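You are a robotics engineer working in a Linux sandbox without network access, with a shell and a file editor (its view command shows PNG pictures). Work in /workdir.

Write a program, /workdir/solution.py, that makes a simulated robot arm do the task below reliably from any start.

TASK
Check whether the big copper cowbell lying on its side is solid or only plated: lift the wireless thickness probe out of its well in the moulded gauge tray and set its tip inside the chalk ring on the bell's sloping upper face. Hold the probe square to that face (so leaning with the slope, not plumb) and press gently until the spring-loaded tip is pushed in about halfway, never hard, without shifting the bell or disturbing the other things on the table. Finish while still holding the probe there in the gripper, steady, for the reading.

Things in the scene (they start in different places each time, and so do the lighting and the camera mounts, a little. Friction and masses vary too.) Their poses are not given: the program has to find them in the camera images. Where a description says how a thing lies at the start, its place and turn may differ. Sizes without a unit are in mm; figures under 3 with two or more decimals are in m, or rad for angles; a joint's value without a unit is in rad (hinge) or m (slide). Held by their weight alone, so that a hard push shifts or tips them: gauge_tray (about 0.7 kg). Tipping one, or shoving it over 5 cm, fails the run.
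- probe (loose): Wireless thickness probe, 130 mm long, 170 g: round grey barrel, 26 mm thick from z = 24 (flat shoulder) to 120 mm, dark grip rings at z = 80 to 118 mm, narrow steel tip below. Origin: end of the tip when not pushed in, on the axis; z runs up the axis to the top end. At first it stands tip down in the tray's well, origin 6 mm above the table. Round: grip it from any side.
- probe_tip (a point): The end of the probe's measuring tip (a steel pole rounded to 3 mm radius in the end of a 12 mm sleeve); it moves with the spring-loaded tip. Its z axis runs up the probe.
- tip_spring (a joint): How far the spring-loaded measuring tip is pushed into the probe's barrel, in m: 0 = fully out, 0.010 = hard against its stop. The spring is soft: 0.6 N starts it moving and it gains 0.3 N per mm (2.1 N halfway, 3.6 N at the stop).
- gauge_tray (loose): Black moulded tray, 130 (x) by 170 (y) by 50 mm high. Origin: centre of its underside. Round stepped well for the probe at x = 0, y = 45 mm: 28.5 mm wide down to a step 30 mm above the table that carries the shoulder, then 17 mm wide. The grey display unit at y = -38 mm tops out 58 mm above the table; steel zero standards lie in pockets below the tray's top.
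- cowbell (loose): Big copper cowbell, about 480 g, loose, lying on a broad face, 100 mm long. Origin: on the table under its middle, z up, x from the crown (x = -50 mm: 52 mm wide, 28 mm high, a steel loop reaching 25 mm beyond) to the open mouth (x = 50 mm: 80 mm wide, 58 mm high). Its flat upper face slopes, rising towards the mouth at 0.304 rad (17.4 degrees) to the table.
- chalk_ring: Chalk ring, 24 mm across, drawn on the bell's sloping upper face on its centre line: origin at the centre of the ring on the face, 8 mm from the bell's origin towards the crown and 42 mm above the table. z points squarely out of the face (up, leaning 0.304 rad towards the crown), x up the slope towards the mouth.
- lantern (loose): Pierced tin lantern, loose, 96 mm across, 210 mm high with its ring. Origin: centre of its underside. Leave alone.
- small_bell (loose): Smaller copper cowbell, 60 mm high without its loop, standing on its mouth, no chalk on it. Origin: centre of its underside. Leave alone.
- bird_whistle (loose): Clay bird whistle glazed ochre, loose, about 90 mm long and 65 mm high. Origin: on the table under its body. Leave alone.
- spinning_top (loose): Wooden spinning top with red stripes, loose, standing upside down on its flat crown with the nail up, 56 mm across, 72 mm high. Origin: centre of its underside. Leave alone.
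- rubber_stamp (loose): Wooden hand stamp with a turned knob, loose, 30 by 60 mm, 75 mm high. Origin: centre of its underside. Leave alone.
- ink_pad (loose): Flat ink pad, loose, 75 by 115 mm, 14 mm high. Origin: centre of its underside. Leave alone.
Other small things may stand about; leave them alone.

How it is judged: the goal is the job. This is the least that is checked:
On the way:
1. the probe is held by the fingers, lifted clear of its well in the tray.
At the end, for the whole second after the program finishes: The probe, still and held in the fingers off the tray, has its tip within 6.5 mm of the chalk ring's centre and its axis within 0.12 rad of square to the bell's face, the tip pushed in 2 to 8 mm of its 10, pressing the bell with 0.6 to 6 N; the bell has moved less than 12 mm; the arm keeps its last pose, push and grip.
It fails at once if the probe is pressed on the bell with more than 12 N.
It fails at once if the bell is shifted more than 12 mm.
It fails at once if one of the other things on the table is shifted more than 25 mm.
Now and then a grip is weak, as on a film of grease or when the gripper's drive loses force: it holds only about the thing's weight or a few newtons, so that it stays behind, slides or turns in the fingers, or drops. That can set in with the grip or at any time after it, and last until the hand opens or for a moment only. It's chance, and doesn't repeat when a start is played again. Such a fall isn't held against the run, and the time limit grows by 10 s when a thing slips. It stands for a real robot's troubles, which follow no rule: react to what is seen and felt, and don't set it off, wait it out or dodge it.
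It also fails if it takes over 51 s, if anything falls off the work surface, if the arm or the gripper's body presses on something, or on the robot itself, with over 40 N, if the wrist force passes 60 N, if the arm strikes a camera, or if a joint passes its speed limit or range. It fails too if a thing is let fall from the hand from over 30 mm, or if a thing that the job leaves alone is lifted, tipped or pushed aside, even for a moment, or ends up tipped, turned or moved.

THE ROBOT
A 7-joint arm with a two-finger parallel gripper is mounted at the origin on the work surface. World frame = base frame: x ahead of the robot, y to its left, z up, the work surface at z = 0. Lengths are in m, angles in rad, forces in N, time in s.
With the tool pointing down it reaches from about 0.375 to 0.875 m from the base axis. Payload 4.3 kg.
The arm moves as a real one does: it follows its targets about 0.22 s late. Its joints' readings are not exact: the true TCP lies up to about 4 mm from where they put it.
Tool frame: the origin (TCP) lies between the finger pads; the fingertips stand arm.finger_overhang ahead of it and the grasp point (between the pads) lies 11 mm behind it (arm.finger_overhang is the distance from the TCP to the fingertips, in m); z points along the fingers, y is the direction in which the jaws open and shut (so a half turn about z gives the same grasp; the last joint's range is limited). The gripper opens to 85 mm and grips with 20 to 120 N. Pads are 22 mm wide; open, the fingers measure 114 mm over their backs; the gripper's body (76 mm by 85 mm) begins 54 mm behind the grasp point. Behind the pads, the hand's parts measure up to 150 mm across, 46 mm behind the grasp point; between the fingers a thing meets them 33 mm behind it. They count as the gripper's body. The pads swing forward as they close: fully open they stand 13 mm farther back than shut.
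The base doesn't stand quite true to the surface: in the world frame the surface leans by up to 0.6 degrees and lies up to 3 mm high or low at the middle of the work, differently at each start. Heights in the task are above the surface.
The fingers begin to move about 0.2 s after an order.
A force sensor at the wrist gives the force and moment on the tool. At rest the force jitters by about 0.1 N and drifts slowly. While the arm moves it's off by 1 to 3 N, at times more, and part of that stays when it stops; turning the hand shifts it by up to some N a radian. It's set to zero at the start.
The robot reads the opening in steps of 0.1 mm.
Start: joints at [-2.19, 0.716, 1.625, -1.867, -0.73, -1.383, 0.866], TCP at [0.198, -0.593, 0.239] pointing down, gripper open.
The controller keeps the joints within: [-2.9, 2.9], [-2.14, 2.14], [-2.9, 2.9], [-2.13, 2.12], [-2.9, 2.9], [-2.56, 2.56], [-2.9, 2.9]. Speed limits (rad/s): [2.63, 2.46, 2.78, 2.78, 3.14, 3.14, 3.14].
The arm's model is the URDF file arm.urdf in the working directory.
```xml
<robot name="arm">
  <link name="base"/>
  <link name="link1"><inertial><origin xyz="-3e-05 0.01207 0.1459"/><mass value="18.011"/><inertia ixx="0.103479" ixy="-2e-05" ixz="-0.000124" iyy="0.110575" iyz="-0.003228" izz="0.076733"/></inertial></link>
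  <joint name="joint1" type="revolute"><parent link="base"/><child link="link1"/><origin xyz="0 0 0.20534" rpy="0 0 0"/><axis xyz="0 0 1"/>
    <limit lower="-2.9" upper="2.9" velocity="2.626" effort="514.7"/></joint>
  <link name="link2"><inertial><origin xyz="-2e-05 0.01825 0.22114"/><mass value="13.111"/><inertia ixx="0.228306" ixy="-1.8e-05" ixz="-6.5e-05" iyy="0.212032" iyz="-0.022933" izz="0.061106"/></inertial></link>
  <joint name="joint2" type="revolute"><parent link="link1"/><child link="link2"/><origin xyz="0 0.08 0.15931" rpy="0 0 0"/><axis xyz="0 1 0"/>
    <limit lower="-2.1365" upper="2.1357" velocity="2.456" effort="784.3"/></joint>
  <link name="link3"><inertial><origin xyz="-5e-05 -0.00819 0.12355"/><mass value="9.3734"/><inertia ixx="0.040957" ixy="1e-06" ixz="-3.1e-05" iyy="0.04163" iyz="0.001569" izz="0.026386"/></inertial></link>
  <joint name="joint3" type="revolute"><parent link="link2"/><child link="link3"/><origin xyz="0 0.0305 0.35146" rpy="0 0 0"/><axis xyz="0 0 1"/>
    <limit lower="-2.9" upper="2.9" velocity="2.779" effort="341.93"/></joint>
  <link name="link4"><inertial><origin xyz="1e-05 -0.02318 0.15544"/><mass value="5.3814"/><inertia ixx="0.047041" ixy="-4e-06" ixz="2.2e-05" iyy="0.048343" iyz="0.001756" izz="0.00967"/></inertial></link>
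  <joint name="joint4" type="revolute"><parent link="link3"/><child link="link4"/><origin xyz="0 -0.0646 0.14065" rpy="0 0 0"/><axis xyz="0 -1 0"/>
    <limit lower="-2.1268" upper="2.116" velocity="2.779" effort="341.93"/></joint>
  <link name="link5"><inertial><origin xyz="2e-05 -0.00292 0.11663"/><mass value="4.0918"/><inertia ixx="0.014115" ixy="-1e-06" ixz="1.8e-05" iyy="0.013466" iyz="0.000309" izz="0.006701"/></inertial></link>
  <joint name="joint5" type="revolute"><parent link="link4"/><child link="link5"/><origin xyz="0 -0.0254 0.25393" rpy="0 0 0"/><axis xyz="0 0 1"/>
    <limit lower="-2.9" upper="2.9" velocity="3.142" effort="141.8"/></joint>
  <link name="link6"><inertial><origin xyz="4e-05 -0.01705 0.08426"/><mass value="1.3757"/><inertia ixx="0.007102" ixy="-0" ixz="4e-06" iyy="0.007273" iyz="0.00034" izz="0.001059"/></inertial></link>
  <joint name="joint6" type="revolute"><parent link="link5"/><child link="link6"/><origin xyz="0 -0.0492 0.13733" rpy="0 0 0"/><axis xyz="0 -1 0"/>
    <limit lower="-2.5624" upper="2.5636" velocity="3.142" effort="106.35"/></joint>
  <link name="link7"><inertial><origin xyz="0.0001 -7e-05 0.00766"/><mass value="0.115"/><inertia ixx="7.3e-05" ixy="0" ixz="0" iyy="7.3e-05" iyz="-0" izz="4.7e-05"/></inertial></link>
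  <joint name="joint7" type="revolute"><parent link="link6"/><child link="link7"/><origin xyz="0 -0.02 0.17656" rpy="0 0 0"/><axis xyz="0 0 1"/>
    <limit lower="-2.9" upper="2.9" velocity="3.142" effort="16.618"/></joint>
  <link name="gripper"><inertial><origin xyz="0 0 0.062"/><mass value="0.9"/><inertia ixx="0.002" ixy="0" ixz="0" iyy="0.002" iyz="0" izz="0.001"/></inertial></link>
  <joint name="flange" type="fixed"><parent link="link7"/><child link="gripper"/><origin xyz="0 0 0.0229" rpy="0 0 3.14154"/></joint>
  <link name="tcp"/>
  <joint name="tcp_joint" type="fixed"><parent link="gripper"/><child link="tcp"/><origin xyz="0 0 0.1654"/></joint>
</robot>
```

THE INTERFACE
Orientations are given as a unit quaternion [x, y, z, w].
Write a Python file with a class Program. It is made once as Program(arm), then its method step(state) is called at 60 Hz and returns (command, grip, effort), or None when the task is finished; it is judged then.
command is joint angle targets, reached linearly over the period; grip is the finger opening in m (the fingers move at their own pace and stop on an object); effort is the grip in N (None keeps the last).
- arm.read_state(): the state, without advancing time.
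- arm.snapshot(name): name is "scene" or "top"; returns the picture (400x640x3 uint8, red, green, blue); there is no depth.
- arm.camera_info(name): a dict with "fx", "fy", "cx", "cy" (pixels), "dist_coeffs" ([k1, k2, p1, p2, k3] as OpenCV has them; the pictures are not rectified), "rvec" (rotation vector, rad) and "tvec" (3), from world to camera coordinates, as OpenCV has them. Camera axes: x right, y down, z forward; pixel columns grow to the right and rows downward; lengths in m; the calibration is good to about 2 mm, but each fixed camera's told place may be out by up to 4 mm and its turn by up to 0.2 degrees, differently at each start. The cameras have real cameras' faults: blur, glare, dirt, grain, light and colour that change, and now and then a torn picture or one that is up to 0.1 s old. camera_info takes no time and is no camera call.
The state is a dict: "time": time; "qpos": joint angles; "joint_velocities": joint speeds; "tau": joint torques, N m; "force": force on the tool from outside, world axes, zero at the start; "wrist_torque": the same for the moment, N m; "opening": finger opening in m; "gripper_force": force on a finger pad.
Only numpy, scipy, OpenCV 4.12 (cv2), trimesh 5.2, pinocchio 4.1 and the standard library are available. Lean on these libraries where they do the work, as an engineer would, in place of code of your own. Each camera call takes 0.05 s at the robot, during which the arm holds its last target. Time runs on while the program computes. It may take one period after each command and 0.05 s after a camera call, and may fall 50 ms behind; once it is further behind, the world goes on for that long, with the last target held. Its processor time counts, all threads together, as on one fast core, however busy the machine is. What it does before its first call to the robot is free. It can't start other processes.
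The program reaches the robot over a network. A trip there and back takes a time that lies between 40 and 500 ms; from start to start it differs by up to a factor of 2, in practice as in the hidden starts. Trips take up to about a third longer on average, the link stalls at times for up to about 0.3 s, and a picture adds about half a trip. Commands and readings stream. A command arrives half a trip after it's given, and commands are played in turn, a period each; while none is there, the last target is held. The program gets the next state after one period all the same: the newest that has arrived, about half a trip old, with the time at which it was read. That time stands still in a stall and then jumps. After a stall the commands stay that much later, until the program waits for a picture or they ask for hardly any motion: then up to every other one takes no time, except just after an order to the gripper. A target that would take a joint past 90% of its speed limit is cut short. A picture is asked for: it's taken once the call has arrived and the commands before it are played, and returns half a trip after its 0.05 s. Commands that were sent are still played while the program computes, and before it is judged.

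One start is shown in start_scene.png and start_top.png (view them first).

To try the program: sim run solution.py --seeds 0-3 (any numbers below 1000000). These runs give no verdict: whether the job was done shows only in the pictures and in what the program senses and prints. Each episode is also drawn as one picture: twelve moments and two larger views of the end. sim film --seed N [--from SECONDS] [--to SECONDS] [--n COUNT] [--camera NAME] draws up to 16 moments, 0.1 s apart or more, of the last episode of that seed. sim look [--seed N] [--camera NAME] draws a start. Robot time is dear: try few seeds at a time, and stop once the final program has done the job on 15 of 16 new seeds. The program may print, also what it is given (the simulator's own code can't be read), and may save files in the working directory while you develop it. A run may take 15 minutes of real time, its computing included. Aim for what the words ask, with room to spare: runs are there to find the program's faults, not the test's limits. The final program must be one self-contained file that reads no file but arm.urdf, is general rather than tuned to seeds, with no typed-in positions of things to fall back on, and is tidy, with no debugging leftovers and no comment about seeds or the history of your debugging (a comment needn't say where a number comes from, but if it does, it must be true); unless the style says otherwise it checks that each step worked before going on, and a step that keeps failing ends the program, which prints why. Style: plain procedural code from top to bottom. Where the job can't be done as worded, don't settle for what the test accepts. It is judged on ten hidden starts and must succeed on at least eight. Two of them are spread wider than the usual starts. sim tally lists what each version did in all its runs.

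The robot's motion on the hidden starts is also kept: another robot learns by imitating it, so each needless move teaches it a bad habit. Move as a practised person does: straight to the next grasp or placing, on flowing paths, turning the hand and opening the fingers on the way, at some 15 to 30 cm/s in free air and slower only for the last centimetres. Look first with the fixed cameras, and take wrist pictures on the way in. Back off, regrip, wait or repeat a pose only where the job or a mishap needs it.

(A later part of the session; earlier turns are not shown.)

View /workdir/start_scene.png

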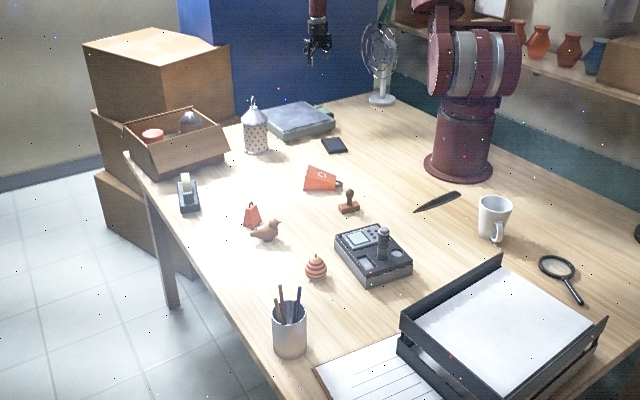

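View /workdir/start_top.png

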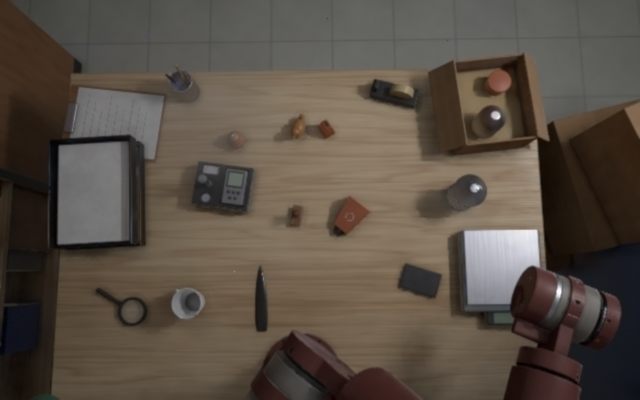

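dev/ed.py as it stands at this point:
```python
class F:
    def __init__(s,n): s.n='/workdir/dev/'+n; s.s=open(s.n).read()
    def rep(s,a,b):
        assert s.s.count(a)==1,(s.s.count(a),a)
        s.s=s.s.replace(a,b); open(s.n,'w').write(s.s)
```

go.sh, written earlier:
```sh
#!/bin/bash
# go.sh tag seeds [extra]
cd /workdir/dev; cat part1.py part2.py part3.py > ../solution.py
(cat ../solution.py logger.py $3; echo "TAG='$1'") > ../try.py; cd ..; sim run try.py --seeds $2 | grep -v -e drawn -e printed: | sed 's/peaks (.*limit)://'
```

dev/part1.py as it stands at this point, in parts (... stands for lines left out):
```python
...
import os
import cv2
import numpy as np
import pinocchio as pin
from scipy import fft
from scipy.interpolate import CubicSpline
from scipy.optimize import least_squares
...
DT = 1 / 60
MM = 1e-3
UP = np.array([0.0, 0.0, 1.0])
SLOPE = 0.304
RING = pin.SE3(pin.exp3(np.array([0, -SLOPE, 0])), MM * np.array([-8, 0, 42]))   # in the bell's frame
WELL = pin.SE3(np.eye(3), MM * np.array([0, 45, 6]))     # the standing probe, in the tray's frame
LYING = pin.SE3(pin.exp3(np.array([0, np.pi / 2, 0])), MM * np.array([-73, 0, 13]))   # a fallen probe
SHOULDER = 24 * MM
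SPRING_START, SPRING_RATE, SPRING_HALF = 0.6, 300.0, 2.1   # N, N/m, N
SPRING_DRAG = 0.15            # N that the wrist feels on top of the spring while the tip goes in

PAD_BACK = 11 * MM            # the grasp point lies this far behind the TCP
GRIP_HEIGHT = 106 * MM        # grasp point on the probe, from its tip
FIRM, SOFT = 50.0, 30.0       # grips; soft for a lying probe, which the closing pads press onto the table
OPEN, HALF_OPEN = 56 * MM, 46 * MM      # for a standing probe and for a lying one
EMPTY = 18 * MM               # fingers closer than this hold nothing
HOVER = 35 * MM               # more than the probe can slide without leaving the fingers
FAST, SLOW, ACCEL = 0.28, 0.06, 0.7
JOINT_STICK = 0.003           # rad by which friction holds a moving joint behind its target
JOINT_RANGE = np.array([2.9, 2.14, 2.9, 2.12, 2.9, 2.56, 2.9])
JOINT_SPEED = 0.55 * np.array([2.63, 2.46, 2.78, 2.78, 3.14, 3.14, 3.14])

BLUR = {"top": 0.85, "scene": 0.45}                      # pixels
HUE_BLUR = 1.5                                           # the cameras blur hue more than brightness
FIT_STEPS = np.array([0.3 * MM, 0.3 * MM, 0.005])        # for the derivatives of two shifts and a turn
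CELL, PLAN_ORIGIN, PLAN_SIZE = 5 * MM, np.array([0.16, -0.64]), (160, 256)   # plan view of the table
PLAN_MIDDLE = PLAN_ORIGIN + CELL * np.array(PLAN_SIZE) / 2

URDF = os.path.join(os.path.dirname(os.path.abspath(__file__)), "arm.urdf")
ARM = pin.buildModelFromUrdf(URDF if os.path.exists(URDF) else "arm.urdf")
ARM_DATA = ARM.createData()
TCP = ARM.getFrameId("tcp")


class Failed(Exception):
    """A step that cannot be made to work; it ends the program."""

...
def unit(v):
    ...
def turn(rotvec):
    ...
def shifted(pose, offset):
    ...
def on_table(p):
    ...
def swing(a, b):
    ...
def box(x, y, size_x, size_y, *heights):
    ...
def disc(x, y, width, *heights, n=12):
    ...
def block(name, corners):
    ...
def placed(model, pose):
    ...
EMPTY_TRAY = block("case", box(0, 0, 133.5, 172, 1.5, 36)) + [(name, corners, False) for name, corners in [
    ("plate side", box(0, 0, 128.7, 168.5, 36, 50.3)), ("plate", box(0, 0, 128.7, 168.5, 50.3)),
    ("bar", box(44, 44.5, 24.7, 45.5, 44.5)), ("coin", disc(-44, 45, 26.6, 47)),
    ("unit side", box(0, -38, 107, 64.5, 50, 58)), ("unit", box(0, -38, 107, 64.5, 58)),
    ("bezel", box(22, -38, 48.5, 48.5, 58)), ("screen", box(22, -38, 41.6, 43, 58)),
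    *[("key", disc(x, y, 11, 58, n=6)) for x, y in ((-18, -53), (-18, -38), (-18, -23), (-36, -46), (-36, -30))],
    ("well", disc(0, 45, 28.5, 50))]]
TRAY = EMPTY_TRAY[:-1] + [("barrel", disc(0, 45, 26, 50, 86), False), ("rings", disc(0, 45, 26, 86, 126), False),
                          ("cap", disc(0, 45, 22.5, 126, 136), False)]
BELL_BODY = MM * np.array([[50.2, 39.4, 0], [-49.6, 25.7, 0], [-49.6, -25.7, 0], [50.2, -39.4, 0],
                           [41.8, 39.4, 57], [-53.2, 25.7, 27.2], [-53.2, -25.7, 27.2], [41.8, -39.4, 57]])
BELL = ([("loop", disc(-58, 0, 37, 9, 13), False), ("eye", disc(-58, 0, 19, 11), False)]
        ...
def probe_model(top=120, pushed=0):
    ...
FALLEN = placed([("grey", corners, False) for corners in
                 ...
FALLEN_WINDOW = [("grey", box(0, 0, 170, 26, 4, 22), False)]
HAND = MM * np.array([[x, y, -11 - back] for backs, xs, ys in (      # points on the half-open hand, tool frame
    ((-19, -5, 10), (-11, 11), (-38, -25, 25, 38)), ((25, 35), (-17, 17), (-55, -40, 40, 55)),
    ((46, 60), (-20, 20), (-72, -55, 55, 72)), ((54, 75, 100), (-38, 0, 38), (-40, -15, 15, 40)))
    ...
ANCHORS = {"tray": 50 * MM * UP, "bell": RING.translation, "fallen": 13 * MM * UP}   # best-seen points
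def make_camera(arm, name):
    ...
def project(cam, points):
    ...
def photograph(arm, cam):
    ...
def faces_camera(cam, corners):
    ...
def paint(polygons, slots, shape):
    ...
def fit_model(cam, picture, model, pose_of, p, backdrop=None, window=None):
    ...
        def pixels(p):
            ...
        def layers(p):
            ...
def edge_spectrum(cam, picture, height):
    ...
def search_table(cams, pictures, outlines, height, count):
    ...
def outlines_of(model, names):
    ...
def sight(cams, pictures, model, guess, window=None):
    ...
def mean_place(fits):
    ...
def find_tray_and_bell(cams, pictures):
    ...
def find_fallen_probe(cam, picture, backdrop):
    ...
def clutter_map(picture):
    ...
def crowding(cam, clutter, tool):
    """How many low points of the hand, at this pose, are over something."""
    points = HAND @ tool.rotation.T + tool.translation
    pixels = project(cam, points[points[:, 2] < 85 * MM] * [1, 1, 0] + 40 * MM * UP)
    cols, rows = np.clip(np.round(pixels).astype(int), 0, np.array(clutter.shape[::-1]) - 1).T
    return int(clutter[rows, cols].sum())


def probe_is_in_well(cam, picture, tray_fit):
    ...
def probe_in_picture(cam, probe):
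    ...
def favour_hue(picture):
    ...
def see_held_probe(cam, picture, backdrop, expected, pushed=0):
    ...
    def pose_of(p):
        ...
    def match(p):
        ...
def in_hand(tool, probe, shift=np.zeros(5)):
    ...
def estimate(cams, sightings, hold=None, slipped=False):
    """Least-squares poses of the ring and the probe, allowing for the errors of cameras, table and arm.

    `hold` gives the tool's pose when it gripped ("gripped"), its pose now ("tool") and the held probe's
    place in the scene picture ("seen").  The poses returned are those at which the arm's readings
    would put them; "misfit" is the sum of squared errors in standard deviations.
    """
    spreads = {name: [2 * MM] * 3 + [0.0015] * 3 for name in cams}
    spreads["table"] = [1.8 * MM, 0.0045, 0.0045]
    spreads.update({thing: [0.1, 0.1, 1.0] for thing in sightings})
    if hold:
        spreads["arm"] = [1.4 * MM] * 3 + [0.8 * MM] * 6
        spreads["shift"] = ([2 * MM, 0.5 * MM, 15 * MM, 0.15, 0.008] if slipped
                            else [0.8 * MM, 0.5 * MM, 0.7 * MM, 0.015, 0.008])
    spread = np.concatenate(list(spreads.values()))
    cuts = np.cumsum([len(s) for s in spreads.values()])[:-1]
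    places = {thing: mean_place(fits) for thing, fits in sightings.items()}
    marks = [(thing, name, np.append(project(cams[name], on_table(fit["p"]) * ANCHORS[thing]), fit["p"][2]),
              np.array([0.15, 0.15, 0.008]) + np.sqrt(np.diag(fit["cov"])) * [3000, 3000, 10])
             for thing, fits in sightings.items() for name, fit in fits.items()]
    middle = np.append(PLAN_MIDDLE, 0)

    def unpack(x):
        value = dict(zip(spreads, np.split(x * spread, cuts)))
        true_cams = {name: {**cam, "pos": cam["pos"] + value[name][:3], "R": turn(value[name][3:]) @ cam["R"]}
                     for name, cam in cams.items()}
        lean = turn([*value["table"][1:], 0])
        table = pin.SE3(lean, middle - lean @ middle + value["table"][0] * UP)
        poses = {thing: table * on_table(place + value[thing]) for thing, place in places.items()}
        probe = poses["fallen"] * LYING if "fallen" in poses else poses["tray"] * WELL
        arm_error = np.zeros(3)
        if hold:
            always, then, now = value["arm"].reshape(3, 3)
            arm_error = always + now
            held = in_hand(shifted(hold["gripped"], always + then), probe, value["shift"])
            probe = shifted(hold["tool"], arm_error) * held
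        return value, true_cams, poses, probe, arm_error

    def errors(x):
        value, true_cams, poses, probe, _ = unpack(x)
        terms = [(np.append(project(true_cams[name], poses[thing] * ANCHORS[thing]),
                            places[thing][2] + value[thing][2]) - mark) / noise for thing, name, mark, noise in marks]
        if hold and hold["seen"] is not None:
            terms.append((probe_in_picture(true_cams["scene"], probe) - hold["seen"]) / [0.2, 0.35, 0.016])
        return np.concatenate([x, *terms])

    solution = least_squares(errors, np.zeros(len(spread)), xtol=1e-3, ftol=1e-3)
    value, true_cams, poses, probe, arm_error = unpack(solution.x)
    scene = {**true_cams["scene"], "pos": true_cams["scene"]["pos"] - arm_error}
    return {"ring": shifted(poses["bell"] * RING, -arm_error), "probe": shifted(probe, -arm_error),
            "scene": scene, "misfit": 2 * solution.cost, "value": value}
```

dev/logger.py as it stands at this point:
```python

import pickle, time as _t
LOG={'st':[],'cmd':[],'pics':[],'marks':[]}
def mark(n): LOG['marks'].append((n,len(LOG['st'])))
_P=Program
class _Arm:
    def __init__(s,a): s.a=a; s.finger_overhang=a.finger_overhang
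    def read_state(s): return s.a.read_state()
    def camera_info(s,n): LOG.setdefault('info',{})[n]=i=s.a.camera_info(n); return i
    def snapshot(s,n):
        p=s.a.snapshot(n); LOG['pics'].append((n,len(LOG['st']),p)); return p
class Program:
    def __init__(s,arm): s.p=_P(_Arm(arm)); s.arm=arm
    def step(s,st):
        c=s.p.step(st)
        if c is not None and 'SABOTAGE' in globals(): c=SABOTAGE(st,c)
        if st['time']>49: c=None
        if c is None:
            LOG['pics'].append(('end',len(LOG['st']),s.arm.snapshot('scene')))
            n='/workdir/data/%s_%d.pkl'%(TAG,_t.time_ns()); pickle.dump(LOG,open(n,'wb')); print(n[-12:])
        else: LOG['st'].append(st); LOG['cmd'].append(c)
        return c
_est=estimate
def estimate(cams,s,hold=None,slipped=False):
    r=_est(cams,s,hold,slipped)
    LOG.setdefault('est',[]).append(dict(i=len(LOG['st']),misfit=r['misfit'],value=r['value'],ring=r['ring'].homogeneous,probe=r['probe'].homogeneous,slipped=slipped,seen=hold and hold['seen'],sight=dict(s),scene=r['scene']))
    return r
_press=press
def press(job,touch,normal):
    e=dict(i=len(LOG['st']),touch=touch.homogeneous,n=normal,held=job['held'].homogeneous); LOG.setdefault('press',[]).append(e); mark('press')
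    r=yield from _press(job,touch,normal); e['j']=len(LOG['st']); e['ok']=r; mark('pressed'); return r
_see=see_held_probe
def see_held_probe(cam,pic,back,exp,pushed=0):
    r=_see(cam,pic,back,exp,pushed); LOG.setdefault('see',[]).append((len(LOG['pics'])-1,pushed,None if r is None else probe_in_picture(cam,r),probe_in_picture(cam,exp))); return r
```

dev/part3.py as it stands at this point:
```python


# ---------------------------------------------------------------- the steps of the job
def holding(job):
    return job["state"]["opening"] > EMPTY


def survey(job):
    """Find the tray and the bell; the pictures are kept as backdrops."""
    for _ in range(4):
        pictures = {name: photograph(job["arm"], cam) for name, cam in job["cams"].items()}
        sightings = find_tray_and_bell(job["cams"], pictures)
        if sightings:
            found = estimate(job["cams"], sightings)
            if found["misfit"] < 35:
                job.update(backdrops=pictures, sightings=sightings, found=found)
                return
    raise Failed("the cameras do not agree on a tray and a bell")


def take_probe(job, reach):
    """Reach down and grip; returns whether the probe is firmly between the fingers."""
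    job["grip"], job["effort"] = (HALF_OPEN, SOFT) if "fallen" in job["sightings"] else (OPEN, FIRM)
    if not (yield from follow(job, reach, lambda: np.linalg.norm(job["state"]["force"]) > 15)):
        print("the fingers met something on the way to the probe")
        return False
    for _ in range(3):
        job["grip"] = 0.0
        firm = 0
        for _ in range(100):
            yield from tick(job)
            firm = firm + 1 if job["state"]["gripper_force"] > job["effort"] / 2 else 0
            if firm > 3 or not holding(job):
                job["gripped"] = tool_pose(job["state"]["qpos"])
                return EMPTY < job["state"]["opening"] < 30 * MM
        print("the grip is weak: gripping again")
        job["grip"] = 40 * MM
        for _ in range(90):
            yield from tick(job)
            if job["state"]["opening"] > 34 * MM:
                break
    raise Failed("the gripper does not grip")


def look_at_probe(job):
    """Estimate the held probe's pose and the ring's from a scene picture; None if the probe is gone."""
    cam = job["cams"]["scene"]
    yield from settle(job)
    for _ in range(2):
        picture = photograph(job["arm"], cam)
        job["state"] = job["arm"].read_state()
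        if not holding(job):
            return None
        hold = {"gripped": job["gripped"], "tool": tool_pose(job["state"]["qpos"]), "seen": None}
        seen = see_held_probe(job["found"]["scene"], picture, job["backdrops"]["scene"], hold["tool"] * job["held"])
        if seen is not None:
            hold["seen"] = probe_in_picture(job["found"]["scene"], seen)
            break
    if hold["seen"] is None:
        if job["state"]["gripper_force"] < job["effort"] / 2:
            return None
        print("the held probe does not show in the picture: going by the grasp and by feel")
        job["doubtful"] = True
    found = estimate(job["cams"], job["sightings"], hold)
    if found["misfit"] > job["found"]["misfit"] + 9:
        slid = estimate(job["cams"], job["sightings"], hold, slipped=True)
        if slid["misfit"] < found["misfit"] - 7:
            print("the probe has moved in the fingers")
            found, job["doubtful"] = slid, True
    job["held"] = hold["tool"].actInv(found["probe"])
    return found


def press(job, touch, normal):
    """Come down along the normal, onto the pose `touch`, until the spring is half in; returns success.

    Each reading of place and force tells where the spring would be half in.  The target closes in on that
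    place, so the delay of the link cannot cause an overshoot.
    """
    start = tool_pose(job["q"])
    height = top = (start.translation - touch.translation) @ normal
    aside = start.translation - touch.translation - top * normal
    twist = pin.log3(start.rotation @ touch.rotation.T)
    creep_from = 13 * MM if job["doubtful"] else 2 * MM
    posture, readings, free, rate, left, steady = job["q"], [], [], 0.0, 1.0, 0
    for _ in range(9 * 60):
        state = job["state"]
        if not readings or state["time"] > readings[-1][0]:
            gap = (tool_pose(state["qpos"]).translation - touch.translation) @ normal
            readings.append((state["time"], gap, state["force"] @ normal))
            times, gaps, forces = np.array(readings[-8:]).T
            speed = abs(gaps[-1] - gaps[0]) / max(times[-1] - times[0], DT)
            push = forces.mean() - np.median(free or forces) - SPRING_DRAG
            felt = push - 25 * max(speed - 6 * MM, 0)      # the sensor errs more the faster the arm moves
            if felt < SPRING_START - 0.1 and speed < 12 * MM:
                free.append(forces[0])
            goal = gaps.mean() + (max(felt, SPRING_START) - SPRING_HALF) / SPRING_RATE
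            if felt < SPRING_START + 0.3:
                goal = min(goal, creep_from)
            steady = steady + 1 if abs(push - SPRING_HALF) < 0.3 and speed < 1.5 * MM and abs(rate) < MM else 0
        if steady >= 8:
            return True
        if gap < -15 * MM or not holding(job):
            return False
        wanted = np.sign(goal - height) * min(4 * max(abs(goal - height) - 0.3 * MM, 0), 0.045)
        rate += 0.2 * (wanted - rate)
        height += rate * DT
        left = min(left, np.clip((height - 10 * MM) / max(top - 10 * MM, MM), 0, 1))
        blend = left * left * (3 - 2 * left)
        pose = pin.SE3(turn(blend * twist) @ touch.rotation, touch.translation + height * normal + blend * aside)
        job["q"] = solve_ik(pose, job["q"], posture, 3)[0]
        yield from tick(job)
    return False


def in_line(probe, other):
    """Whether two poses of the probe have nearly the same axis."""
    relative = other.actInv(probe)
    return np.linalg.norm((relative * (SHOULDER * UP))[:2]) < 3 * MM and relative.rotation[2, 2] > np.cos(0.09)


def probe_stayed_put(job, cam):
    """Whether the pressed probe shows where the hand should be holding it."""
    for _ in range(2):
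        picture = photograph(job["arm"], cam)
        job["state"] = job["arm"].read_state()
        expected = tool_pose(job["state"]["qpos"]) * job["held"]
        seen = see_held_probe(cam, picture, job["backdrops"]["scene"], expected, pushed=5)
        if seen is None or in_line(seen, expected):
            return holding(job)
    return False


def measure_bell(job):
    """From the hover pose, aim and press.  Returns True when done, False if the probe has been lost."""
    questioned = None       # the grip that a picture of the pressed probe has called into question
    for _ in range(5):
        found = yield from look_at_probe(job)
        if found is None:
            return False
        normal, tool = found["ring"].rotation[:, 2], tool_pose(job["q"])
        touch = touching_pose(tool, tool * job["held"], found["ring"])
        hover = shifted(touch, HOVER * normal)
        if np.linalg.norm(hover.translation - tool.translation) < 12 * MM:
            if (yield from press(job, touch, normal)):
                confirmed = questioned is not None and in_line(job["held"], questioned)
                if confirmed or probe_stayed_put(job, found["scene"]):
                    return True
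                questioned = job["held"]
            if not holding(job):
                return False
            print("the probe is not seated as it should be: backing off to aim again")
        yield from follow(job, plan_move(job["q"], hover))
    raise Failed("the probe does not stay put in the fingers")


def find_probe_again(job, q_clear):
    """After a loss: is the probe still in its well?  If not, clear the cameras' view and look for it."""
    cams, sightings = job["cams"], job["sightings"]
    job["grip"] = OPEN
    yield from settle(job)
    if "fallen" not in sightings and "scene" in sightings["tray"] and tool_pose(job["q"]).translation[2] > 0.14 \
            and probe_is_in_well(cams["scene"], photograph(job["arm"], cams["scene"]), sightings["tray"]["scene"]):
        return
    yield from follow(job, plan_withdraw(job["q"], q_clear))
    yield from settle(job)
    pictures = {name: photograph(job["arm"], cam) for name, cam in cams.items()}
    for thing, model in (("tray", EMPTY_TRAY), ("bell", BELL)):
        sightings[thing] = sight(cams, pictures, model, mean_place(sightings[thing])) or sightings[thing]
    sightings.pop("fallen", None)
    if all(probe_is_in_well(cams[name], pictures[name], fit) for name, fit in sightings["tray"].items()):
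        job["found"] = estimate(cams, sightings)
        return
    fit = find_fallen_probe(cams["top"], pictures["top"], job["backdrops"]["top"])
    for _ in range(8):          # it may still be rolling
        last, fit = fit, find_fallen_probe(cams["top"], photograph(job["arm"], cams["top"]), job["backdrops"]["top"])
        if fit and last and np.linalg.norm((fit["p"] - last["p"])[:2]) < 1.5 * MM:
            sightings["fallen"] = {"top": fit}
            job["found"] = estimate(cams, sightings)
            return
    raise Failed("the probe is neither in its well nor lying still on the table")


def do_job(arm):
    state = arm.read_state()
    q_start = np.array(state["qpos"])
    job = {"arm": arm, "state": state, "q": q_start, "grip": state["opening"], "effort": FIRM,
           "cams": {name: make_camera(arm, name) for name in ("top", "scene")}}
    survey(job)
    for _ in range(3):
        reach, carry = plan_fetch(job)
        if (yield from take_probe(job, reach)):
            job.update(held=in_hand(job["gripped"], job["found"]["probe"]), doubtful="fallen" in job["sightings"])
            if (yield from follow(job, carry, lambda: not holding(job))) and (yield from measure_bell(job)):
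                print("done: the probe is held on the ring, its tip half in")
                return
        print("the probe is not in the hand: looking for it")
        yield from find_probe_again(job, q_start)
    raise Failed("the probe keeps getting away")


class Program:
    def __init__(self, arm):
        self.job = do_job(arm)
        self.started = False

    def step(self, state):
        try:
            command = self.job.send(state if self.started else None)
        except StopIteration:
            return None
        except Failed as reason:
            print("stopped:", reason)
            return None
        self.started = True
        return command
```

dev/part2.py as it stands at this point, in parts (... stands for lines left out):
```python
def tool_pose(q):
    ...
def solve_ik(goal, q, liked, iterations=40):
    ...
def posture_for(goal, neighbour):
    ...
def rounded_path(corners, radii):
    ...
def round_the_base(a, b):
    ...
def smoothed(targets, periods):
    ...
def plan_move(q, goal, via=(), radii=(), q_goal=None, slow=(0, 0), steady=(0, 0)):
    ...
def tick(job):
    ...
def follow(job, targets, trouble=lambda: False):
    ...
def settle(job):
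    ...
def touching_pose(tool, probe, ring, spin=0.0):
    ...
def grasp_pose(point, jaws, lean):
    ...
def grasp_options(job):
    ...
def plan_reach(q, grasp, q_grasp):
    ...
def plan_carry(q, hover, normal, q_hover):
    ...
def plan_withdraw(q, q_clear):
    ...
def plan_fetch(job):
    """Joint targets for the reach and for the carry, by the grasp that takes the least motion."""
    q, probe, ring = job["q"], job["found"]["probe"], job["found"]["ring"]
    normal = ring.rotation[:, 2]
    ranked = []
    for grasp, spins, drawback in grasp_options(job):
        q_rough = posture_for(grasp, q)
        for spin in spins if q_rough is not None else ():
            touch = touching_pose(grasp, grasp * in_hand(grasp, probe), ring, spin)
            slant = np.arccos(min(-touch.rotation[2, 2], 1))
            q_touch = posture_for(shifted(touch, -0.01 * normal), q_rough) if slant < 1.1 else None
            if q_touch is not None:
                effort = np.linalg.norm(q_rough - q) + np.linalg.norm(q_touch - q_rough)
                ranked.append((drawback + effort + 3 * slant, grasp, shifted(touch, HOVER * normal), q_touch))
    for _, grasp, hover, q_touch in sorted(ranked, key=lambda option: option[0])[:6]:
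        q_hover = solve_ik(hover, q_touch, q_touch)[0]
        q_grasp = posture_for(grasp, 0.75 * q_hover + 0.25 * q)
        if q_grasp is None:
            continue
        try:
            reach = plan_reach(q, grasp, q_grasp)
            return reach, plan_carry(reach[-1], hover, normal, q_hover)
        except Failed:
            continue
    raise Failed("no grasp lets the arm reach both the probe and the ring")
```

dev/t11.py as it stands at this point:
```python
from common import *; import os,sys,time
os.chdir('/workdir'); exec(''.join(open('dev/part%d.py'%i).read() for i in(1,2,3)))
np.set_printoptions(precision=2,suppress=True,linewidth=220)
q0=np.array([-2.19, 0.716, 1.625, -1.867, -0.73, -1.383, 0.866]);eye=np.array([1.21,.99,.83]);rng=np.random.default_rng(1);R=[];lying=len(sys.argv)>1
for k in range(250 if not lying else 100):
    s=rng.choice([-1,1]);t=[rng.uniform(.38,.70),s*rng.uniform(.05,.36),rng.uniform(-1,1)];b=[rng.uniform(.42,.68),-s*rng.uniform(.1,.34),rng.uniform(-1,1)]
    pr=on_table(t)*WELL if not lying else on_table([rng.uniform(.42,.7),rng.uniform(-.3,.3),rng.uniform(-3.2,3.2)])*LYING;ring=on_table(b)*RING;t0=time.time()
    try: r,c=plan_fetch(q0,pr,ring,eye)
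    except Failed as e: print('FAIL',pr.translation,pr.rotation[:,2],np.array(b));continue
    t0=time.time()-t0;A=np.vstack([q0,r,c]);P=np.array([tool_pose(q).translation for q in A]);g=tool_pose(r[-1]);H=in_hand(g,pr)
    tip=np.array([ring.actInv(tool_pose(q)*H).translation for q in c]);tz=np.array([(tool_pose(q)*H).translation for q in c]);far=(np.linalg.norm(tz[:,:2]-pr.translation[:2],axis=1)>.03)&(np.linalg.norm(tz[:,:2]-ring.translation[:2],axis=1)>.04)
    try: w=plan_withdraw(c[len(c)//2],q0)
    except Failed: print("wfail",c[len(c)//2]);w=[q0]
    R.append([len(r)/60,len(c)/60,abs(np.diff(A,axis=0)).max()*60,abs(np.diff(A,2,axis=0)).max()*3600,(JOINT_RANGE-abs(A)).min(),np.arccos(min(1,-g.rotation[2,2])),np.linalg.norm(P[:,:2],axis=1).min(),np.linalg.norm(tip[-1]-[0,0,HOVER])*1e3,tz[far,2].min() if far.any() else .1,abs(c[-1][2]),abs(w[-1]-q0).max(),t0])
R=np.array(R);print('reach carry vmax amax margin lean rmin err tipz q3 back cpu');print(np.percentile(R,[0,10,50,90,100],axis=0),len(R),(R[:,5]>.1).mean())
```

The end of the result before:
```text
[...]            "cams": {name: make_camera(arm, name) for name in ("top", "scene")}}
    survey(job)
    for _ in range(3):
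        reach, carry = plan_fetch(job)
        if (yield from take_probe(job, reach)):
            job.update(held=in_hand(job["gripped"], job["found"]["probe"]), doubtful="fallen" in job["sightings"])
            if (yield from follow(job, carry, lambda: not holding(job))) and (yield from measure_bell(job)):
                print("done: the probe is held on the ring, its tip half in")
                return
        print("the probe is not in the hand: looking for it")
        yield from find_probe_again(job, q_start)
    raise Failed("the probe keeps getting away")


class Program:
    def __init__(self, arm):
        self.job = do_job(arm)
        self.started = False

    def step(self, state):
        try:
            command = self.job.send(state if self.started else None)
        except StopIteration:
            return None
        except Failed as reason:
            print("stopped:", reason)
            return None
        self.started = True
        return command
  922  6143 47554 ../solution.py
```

```bash
cd /workdir/dev; python - <<'E'
from ed import F
a=F('part1.py');b=F('part2.py');c=F('part3.py');l=F('logger.py')
a.rep('import os\n\n','')
a.rep('''URDF = os.path.join(os.path.dirname(os.path.abspath(__file__)), "arm.urdf")
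ARM = pin.buildModelFromUrdf(URDF if os.path.exists(URDF) else "arm.urdf")
''','''ARM = pin.buildModelFromUrdf("arm.urdf")
''')
a.rep(', "value": value}','}');l.rep("value=r['value'],","")
a.rep('FAST, SLOW, ACCEL = 0.28, 0.06, 0.7\n','FAST, SLOW, ACCEL = 0.28, 0.06, 0.7     # m/s, m/s, m/s^2\n')
a.rep('''    would put them; "misfit" is the sum of squared errors in standard deviations.''','''    would put them, "scene" is that camera corrected to match, and "misfit" is the sum of squared errors
    in standard deviations.''')
s=c.s;i=s.index('    for _ in range(4):\n        pictures');j=s.index('    raise Failed("the cameras do not')
c.rep(s[i:j],'''    for attempt in range(4):
        pictures = {name: photograph(job["arm"], cam) for name, cam in job["cams"].items()}
        sightings = find_tray_and_bell(job["cams"], pictures)
        if not sightings:
            continue
        found = estimate(job["cams"], sightings)
        seen_by_both = [fits for fits in sightings.values() if len(fits) == 2]
        if attempt < 2 and len(seen_by_both) < 2:
            continue
        if attempt >= 2 and found["misfit"] > MISFIT_LIMIT and seen_by_both:
            print("the cameras disagree: leaving out the poorest view")
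            fits, name = min(((fits, name) for fits in seen_by_both for name in fits),
                             key=lambda view: view[0][view[1]]["quality"])
            del fits[name]
            found = estimate(job["cams"], sightings)
        if found["misfit"] <= MISFIT_LIMIT:
            job.update(backdrops=pictures, sightings=sightings, found=found)
            return
''')
a.rep('CELL, PLAN_ORIGIN, PLAN_SIZE =','MISFIT_LIMIT = 35                                        # beyond this the sightings cannot all be right\nCELL, PLAN_ORIGIN, PLAN_SIZE =')
s=c.s;i=s.index('        firm = 0\n');j=s.index('        print("the grip is weak')
c.rep(s[i:j],'''        shut_at = np.inf
        for _ in range(120):
            yield from tick(job)
            state = job["state"]
            if state["opening"] < 30 * MM:
                shut_at = min(shut_at, state["time"])
            if not holding(job):
                return False
            if state["time"] > shut_at + 0.08 and state["gripper_force"] > job["effort"] / 2:
                job["gripped"] = tool_pose(state["qpos"])
                return True
            if state["time"] > shut_at + 0.3:
                break
''')
c.rep('''place, so the delay of the link cannot cause an overshoot.''','''place rather than pushing on until the force is felt, which the delay of the link would make too late.''')
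c.rep('''        if steady >= 8:
            return True
''','''        if steady >= 8:
            print(f"the tip presses with {push:.1f} N, {-gap / MM:.1f} mm past where the face was expected")
            return True
''')
c.rep('''def do_job(arm):
''','''def do_job(arm):
    """The whole job, as a generator that yields commands and is sent states."""
''')
c.rep('''    if "fallen" not in sightings and "scene" in sightings["tray"] and tool_pose(job["q"]).translation[2] > 0.14 \\
            and probe_is_in_well(cams["scene"], photograph(job["arm"], cams["scene"]), sightings["tray"]["scene"]):
        return
''','''    hand_is_clear = tool_pose(job["q"]).translation[2] > 0.14
    if hand_is_clear and "fallen" not in sightings and "scene" in sightings["tray"]:
        if probe_is_in_well(cams["scene"], photograph(job["arm"], cams["scene"]), sightings["tray"]["scene"]):
            return
''')
E
cat > t15.py <<'E'
exec(open('t12.py').read().split('_s=sight')[0]);seen=set();R=[]
for L in load('*'):
    if 'pics' not in L: continue
    cams={k:make_camera(A(L),k) for k in('top','scene')};key=tuple(cams['top']['pos'].round(4))
    if key in seen: continue
    seen.add(key);P={n:p.astype(np.float32) for n,_,p in L['pics'][:2]};S=find_tray_and_bell(cams,P)
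    R.append([S[t].get(k,{'quality':0})['quality'] for t in S for k in cams]+[estimate(cams,S)['misfit'],max(f['redness'] for f in S['bell'].values()),*mean_place(S['tray'])[:2],*mean_place(S['bell'])[:2],np.angle(np.exp(1j*mean_place(S['bell'])[2]))])
print(len(R));print(np.percentile(R,[0,10,50,90,100],axis=0))
E
OMP_NUM_THREADS=1 python t15.py; ./go.sh s5 60-63 "sab.py m2.py"; ./go.sh s5 64 "sab.py m1.py"; OMP_NUM_THREADS=1 python an.py s5
```

```text
32
[[ 0.78  0.69  0.73  0.73  0.96  0.18  0.41 -0.38  0.47 -0.27 -0.68]
 [ 0.92  0.8   0.81  0.76  1.98  0.23  0.43 -0.26  0.48 -0.25 -0.58]
 [ 0.93  0.86  0.91  0.9   4.44  0.34  0.55  0.13  0.54 -0.16 -0.15]
 [ 0.95  0.92  0.94  0.95  8.55  0.43  0.61  0.3   0.58  0.23  0.5 ]
 [ 0.96  0.94  0.98  0.97 13.01  0.54  0.63  0.35  0.59  0.27  0.69]]
seed 60: ran (31.37 s, 1.27 s of it while the program computed)
   {'wrist_N': 21.12, 'joint_speed': 0.55}
    the probe is not in the hand: looking for it
    the probe has moved in the fingers
    the probe has moved in the fingers
    the held probe does not show in the picture: going by the grasp and by feel
    the probe has moved in the fingers
    stopped: the probe does not stay put in the fingers
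    70449462.pkl
seed 61: ran (14.72 s, 0.62 s of it while the program computed)
   {'wrist_N': 16.9, 'joint_speed': 0.53}
    the probe is not in the hand: looking for it
    stopped: the fallen probe lies too close to other things to be picked up
    49162368.pkl
seed 62: ran (28.09 s, 0.64 s of it while the program computed)
   {'wrist_N': 16.19, 'joint_speed': 0.55}
    the probe is not in the hand: looking for it
    the tip presses with 2.3 N, 3.3 mm past where the face was expected
    done: the probe is held on the ring, its tip half in
    07908924.pkl
seed 63: ran (26.27 s, 0.6 s of it while the program computed)
   {'wrist_N': 25.91, 'joint_speed': 0.55}
    the probe is not in the hand: looking for it
    the tip presses with 2.2 N, 1.6 mm past where the face was expected
    done: the probe is held on the ring, its tip half in
    61159315.pkl
4 run
seed 64: ran (16.6 s, 0.2 s of it while the program computed)
   {'wrist_N': 27.16, 'joint_speed': 0.53}
    the probe is not in the hand: looking for it
    the tip presses with 2.1 N, 5.5 mm past where the face was expected
    done: the probe is held on the ring, its tip half in
    32005122.pkl
1 run
49162368.pkl no press
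61159315.pkl knee 3.7 depth 5.3 dF 2.30 lat 0.2 t 3.9 misfit [2.3 1.8 8.8] see [ 0.25 -3.28 -0.04] None moved [5.3 0.1] gf 30 bell [0.53 0.26 6.  ]
07908924.pkl knee 1.5 depth 4.8 dF 2.38 lat 0.1 t 4.0 misfit [5.6 6.1 6.8] see [ 0.12 -1.4   0.01] [ 0.3  -0.29 -0.01] moved [2.7 1.7] gf 30 bell [0.54 0.24 0.52]
70449462.pkl no press
32005122.pkl knee -0.3 depth 5.2 dF 2.22 lat 0.3 t 2.8 misfit [0.8 3.1] see [-1.08  0.01 -0.02] [ 0.   -0.16 -0.01] moved [1.3 0.1] gf 50 bell [0.59 0.22 0.17]
```

```bash
cd /workdir/dev; cat > t16.py <<'E'
exec(open('t12.py').read().split('_s=sight')[0]);C=[]
for fn in('70449462','61159315'):
    L=pickle.load(open(glob.glob('data/s5*'+fn+'.pkl')[0],'rb'));e=L['est'][1];u,v=project(e['scene'],e['ring'][:3,3]).astype(int)
    for i,_,s,x in L['see'][:5 if fn[0]=='7' else 2]:
        im=cv2.resize(L['pics'][i][2][v-65:v+15,u-40:u+40],None,fx=5,fy=5,interpolation=cv2.INTER_CUBIC);print(s,x)
        for p,c in((s,(0,255,0)),(x,(255,0,0))):
            if p is not None: a=(p[:2]-[u-40,v-65]+.5)*5;cv2.line(im,np.int32(a),np.int32(a+70*np.array([np.sin(p[2]),-np.cos(p[2])])),c)
        C.append(im)
    print([(round(e['misfit'],1),e['slipped']) for e in L['est']])
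L=pickle.load(open(glob.glob('data/s5*49162368.pkl')[0],'rb'));C.append(cv2.resize(L['pics'][-2][2][60:300,200:440],(400,400)))
save('c',grid(C,4))
E
python t16.py
```

View /workdir/pics/c.png

```text
[355.18 204.6   -0.1 ] [357.16 204.28   0.11]
[359.28 197.11   0.25] [361.58 202.72   0.11]
None [358.43 205.35   0.11]
[365.33 224.34   0.17] [358.45 205.36   0.11]
None [349.36 204.01   0.11]
[(np.float64(1.7), False), (np.float64(1.8), False), (np.float64(143.9), False), (np.float64(40.5), True), (np.float64(6.6), False), (np.float64(135.0), False), (np.float64(87.0), True), (np.float64(1.8), False), (np.float64(176.7), False), (np.float64(34.0), True)]
[392.9  226.66   0.4 ] [392.65 229.94   0.43]
None [386.84 241.71   0.43]
[(np.float64(2.3), False), (np.float64(1.8), False), (np.float64(8.8), False)]
```

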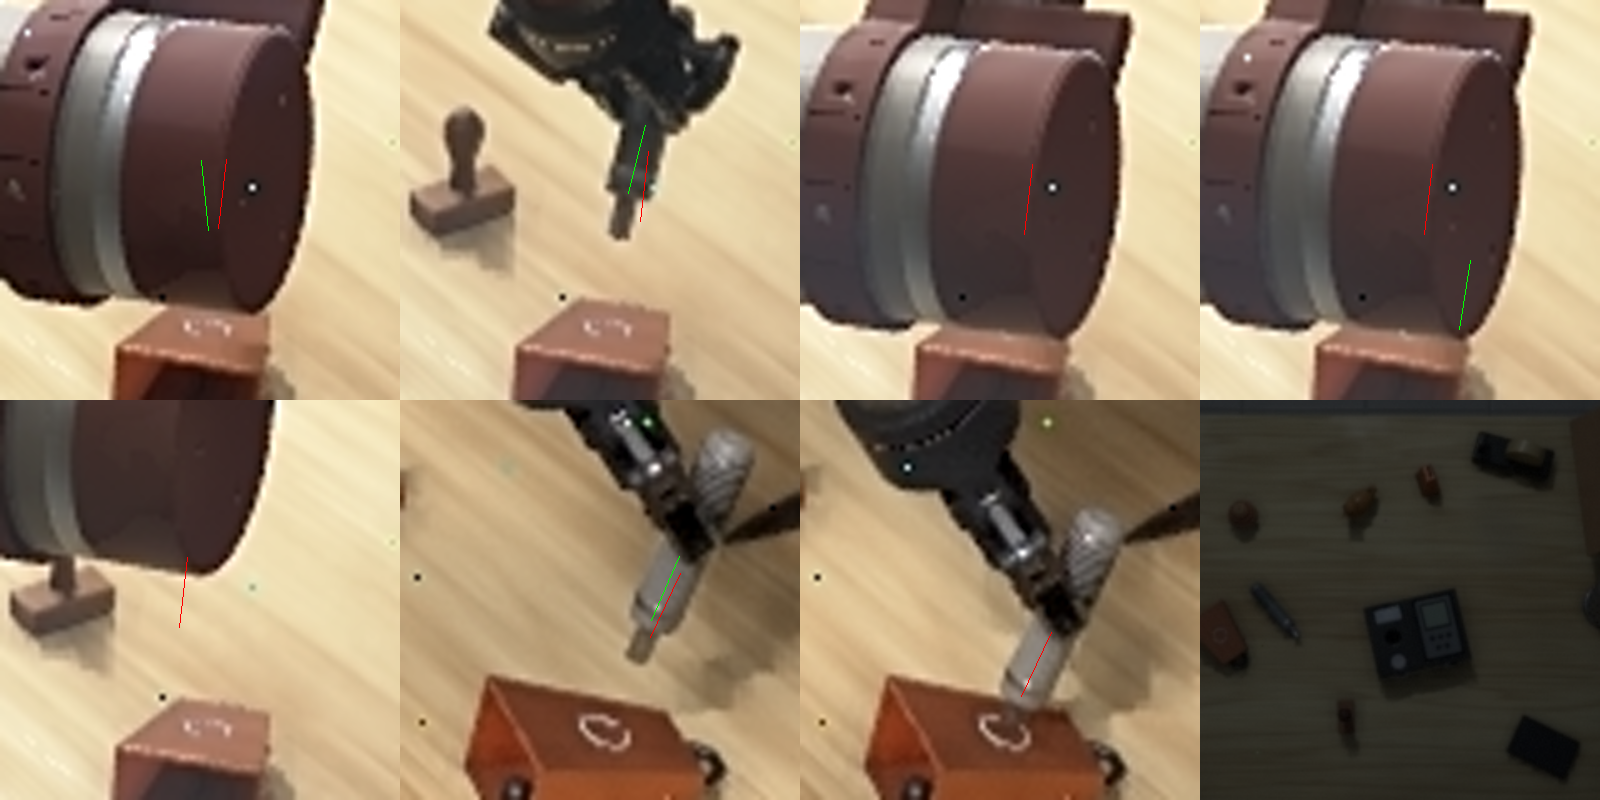

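```bash
cd /workdir/dev; python - <<'E'
from ed import F
a=F('part1.py');b=F('part2.py');c=F('part3.py')
a.rep('''    """How many low points of the hand, at this pose, are over something."""
    points = HAND @ tool.rotation.T + tool.translation
    pixels = project(cam, points[points[:, 2] < 85 * MM] * [1, 1, 0] + 40 * MM * UP)
''','''    """How many points of the hand, at this pose, are over something; the higher ones count for less."""
    points = HAND @ tool.rotation.T + tool.translation
    pixels = project(cam, points * [1, 1, 0] + 40 * MM * UP)
''')
a.rep('    return int(clutter[rows, cols].sum())','    return clutter[rows, cols] @ np.interp(points[:, 2], [55 * MM, 65 * MM, 85 * MM], [1, 0.4, 0])')
b.rep('''            q_touch = posture_for(shifted(touch, -0.01 * normal), q_rough) if slant < 1.1 else None
''','''            hides_probe = touch.rotation[:, 2] @ unit(touch.translation - job["cams"]["scene"]["pos"]) > 0.78
            q_touch = None if slant > 1.1 or hides_probe else posture_for(shifted(touch, -0.01 * normal), q_rough)
''')
s=c.s;i=s.index('def look_at_probe');j=s.index('def press')
c.rep(s[i:j],'''def look_at_probe(job):
    """Estimate the held probe's pose and the ring's from a scene picture; None if the probe is gone."""
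    cams, sightings, before = job["cams"], job["sightings"], job["found"]
    yield from settle(job)
    for _ in range(2):
        picture = photograph(job["arm"], cams["scene"])
        job["state"] = job["arm"].read_state()
        if not holding(job):
            return None
        hold = {"gripped": job["gripped"], "tool": tool_pose(job["state"]["qpos"]), "seen": None}
        seen = see_held_probe(before["scene"], picture, job["backdrops"]["scene"], hold["tool"] * job["held"])
        if seen is None:
            continue
        hold["seen"] = probe_in_picture(before["scene"], seen)
        found = estimate(cams, sightings, hold)
        if found["misfit"] < before["misfit"] + 9:
            break
        slid = estimate(cams, sightings, hold, slipped=True)
        if slid["misfit"] < min(found["misfit"] - 7, before["misfit"] + 22):
            print("the probe has moved in the fingers")
            found, job["doubtful"] = slid, True
        if found["misfit"] < before["misfit"] + 22:
            break
    else:
        if job["state"]["gripper_force"] < job["effort"] / 2:
            return None
        print("the held probe does not show clearly in the picture: going by the grasp and by feel")
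        found, job["doubtful"] = estimate(cams, sightings, {**hold, "seen": None}), True
    job["held"] = hold["tool"].actInv(found["probe"])
    return found


''')
t=F('t11.py')
t.rep('plan_fetch(q0,pr,ring,eye)',"plan_fetch(dict(q=q0,found=dict(probe=pr,ring=ring),cams=dict(scene=dict(pos=eye),top=None),sightings={'fallen':0} if lying else {},backdrops=dict(top=None)))")
t.rep('np.set_print','clutter_map=lambda p:0;crowding=lambda *a:0\nnp.set_print')
E
OMP_NUM_THREADS=1 python t11.py > o1 & OMP_NUM_THREADS=1 python t11.py l >o2; wait; cat o1 o2; ./go.sh s6 60-62 "sab.py m2.py"; OMP_NUM_THREADS=1 python an.py s6
```

View /workdir/pics/c.png

```text
reach carry vmax amax margin lean rmin err tipz q3 back cpu
[[ 2.62  1.92  1.09  8.24  0.04  0.    0.37  0.    0.11  0.    0.    0.18]
 [ 3.05  2.3   1.24  9.26  0.08  0.    0.42  0.    0.11  0.04  0.    0.23]
 [ 3.97  2.83  1.52 11.45  0.09  0.    0.47  0.    0.11  0.23  0.    0.31]
 [ 4.87  3.37  1.53 12.55  0.14  0.    0.55  0.    0.11  0.52  0.    0.43]
 [ 5.23  4.05  1.54 13.9   0.22  0.3   0.61  0.    0.12  0.92  0.    0.58]] 250 0.028
FAIL [ 0.52 -0.31  0.01] [-0.65  0.76  0.  ] [0.62 0.15 0.6 ]
FAIL [0.61 0.06 0.01] [-1.  -0.1  0. ] [ 0.46 -0.22  0.79]
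FAIL [0.55 0.22 0.01] [-0.94 -0.34  0.  ] [0.59 0.16 0.54]
FAIL [0.49 0.22 0.01] [-0.94 -0.33  0.  ] [ 0.54  0.31 -0.37]
FAIL [ 0.55 -0.28  0.01] [-0.86  0.5   0.  ] [ 0.57 -0.29  0.  ]
FAIL [0.66 0.01 0.01] [-0.98 -0.18  0.  ] [ 0.64 -0.32  0.87]
FAIL [ 0.47 -0.23  0.01] [-0.49  0.87  0.  ] [ 0.54 -0.18  0.57]
FAIL [0.66 0.05 0.01] [-1.  0.  0.] [0.45 0.21 0.97]
reach carry vmax amax margin lean rmin err tipz q3 back cpu
[[ 3.03  2.17  1.21  7.41  0.06  0.2   0.39  0.    0.1   0.01  0.    0.23]
 [ 3.6   2.3   1.46  8.38  0.08  0.45  0.43  0.    0.11  0.1   0.    0.29]
 [ 4.07  2.83  1.73 10.75  0.1   0.7   0.48  0.    0.12  0.6   0.    0.38]
 [ 4.92  3.25  1.73 15.16  0.15  0.7   0.55  0.    0.12  0.87  0.    0.45]
 [ 5.27  3.65  1.75 21.38  0.23  0.7   0.59  0.    0.12  1.22  0.    0.55]] 92 1.0
seed 60: ran (25.98 s, 0.7 s of it while the program computed)
   {'wrist_N': 18.05, 'joint_speed': 0.55}
    the probe is not in the hand: looking for it
    the tip presses with 1.9 N, 3.8 mm past where the face was expected
    done: the probe is held on the ring, its tip half in
    66019701.pkl
seed 61: ran (27.38 s, 0.64 s of it while the program computed)
   {'wrist_N': 16.94, 'joint_speed': 0.55}
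    the probe is not in the hand: looking for it
    the tip presses with 1.9 N, 1.4 mm past where the face was expected
    done: the probe is held on the ring, its tip half in
    14694909.pkl
seed 62: ran (28.36 s, 0.69 s of it while the program computed)
   {'wrist_N': 16.19, 'joint_speed': 0.55}
    the probe is not in the hand: looking for it
    the tip presses with 2.3 N, 4.4 mm past where the face was expected
    done: the probe is held on the ring, its tip half in
    33731268.pkl
3 run
66019701.pkl knee 0.9 depth 4.7 dF 1.91 lat 0.0 t 4.2 misfit [1.7 1.9 6.4] see [-1.69 -2.92  0.03] [-0.24 -0.05  0.03] moved [2.8 0.3] gf 30 bell [0.51 0.15 0.68]
33731268.pkl knee 0.4 depth 4.8 dF 2.32 lat 0.1 t 4.4 misfit [5.6 6.3 9.3] see [-0.17 -3.08 -0.01] [ 0.17 -2.88  0.02] moved [2.7 1.8] gf 30 bell [0.54 0.24 0.52]
14694909.pkl knee 3.3 depth 4.6 dF 2.13 lat 0.1 t 3.8 misfit [3.1 3.7 7.4] see [-0.98 -2.46  0.02] [0.08 0.22 0.01] moved [1.7 0.7] gf 29 bell [0.52 0.24 0.64]
```

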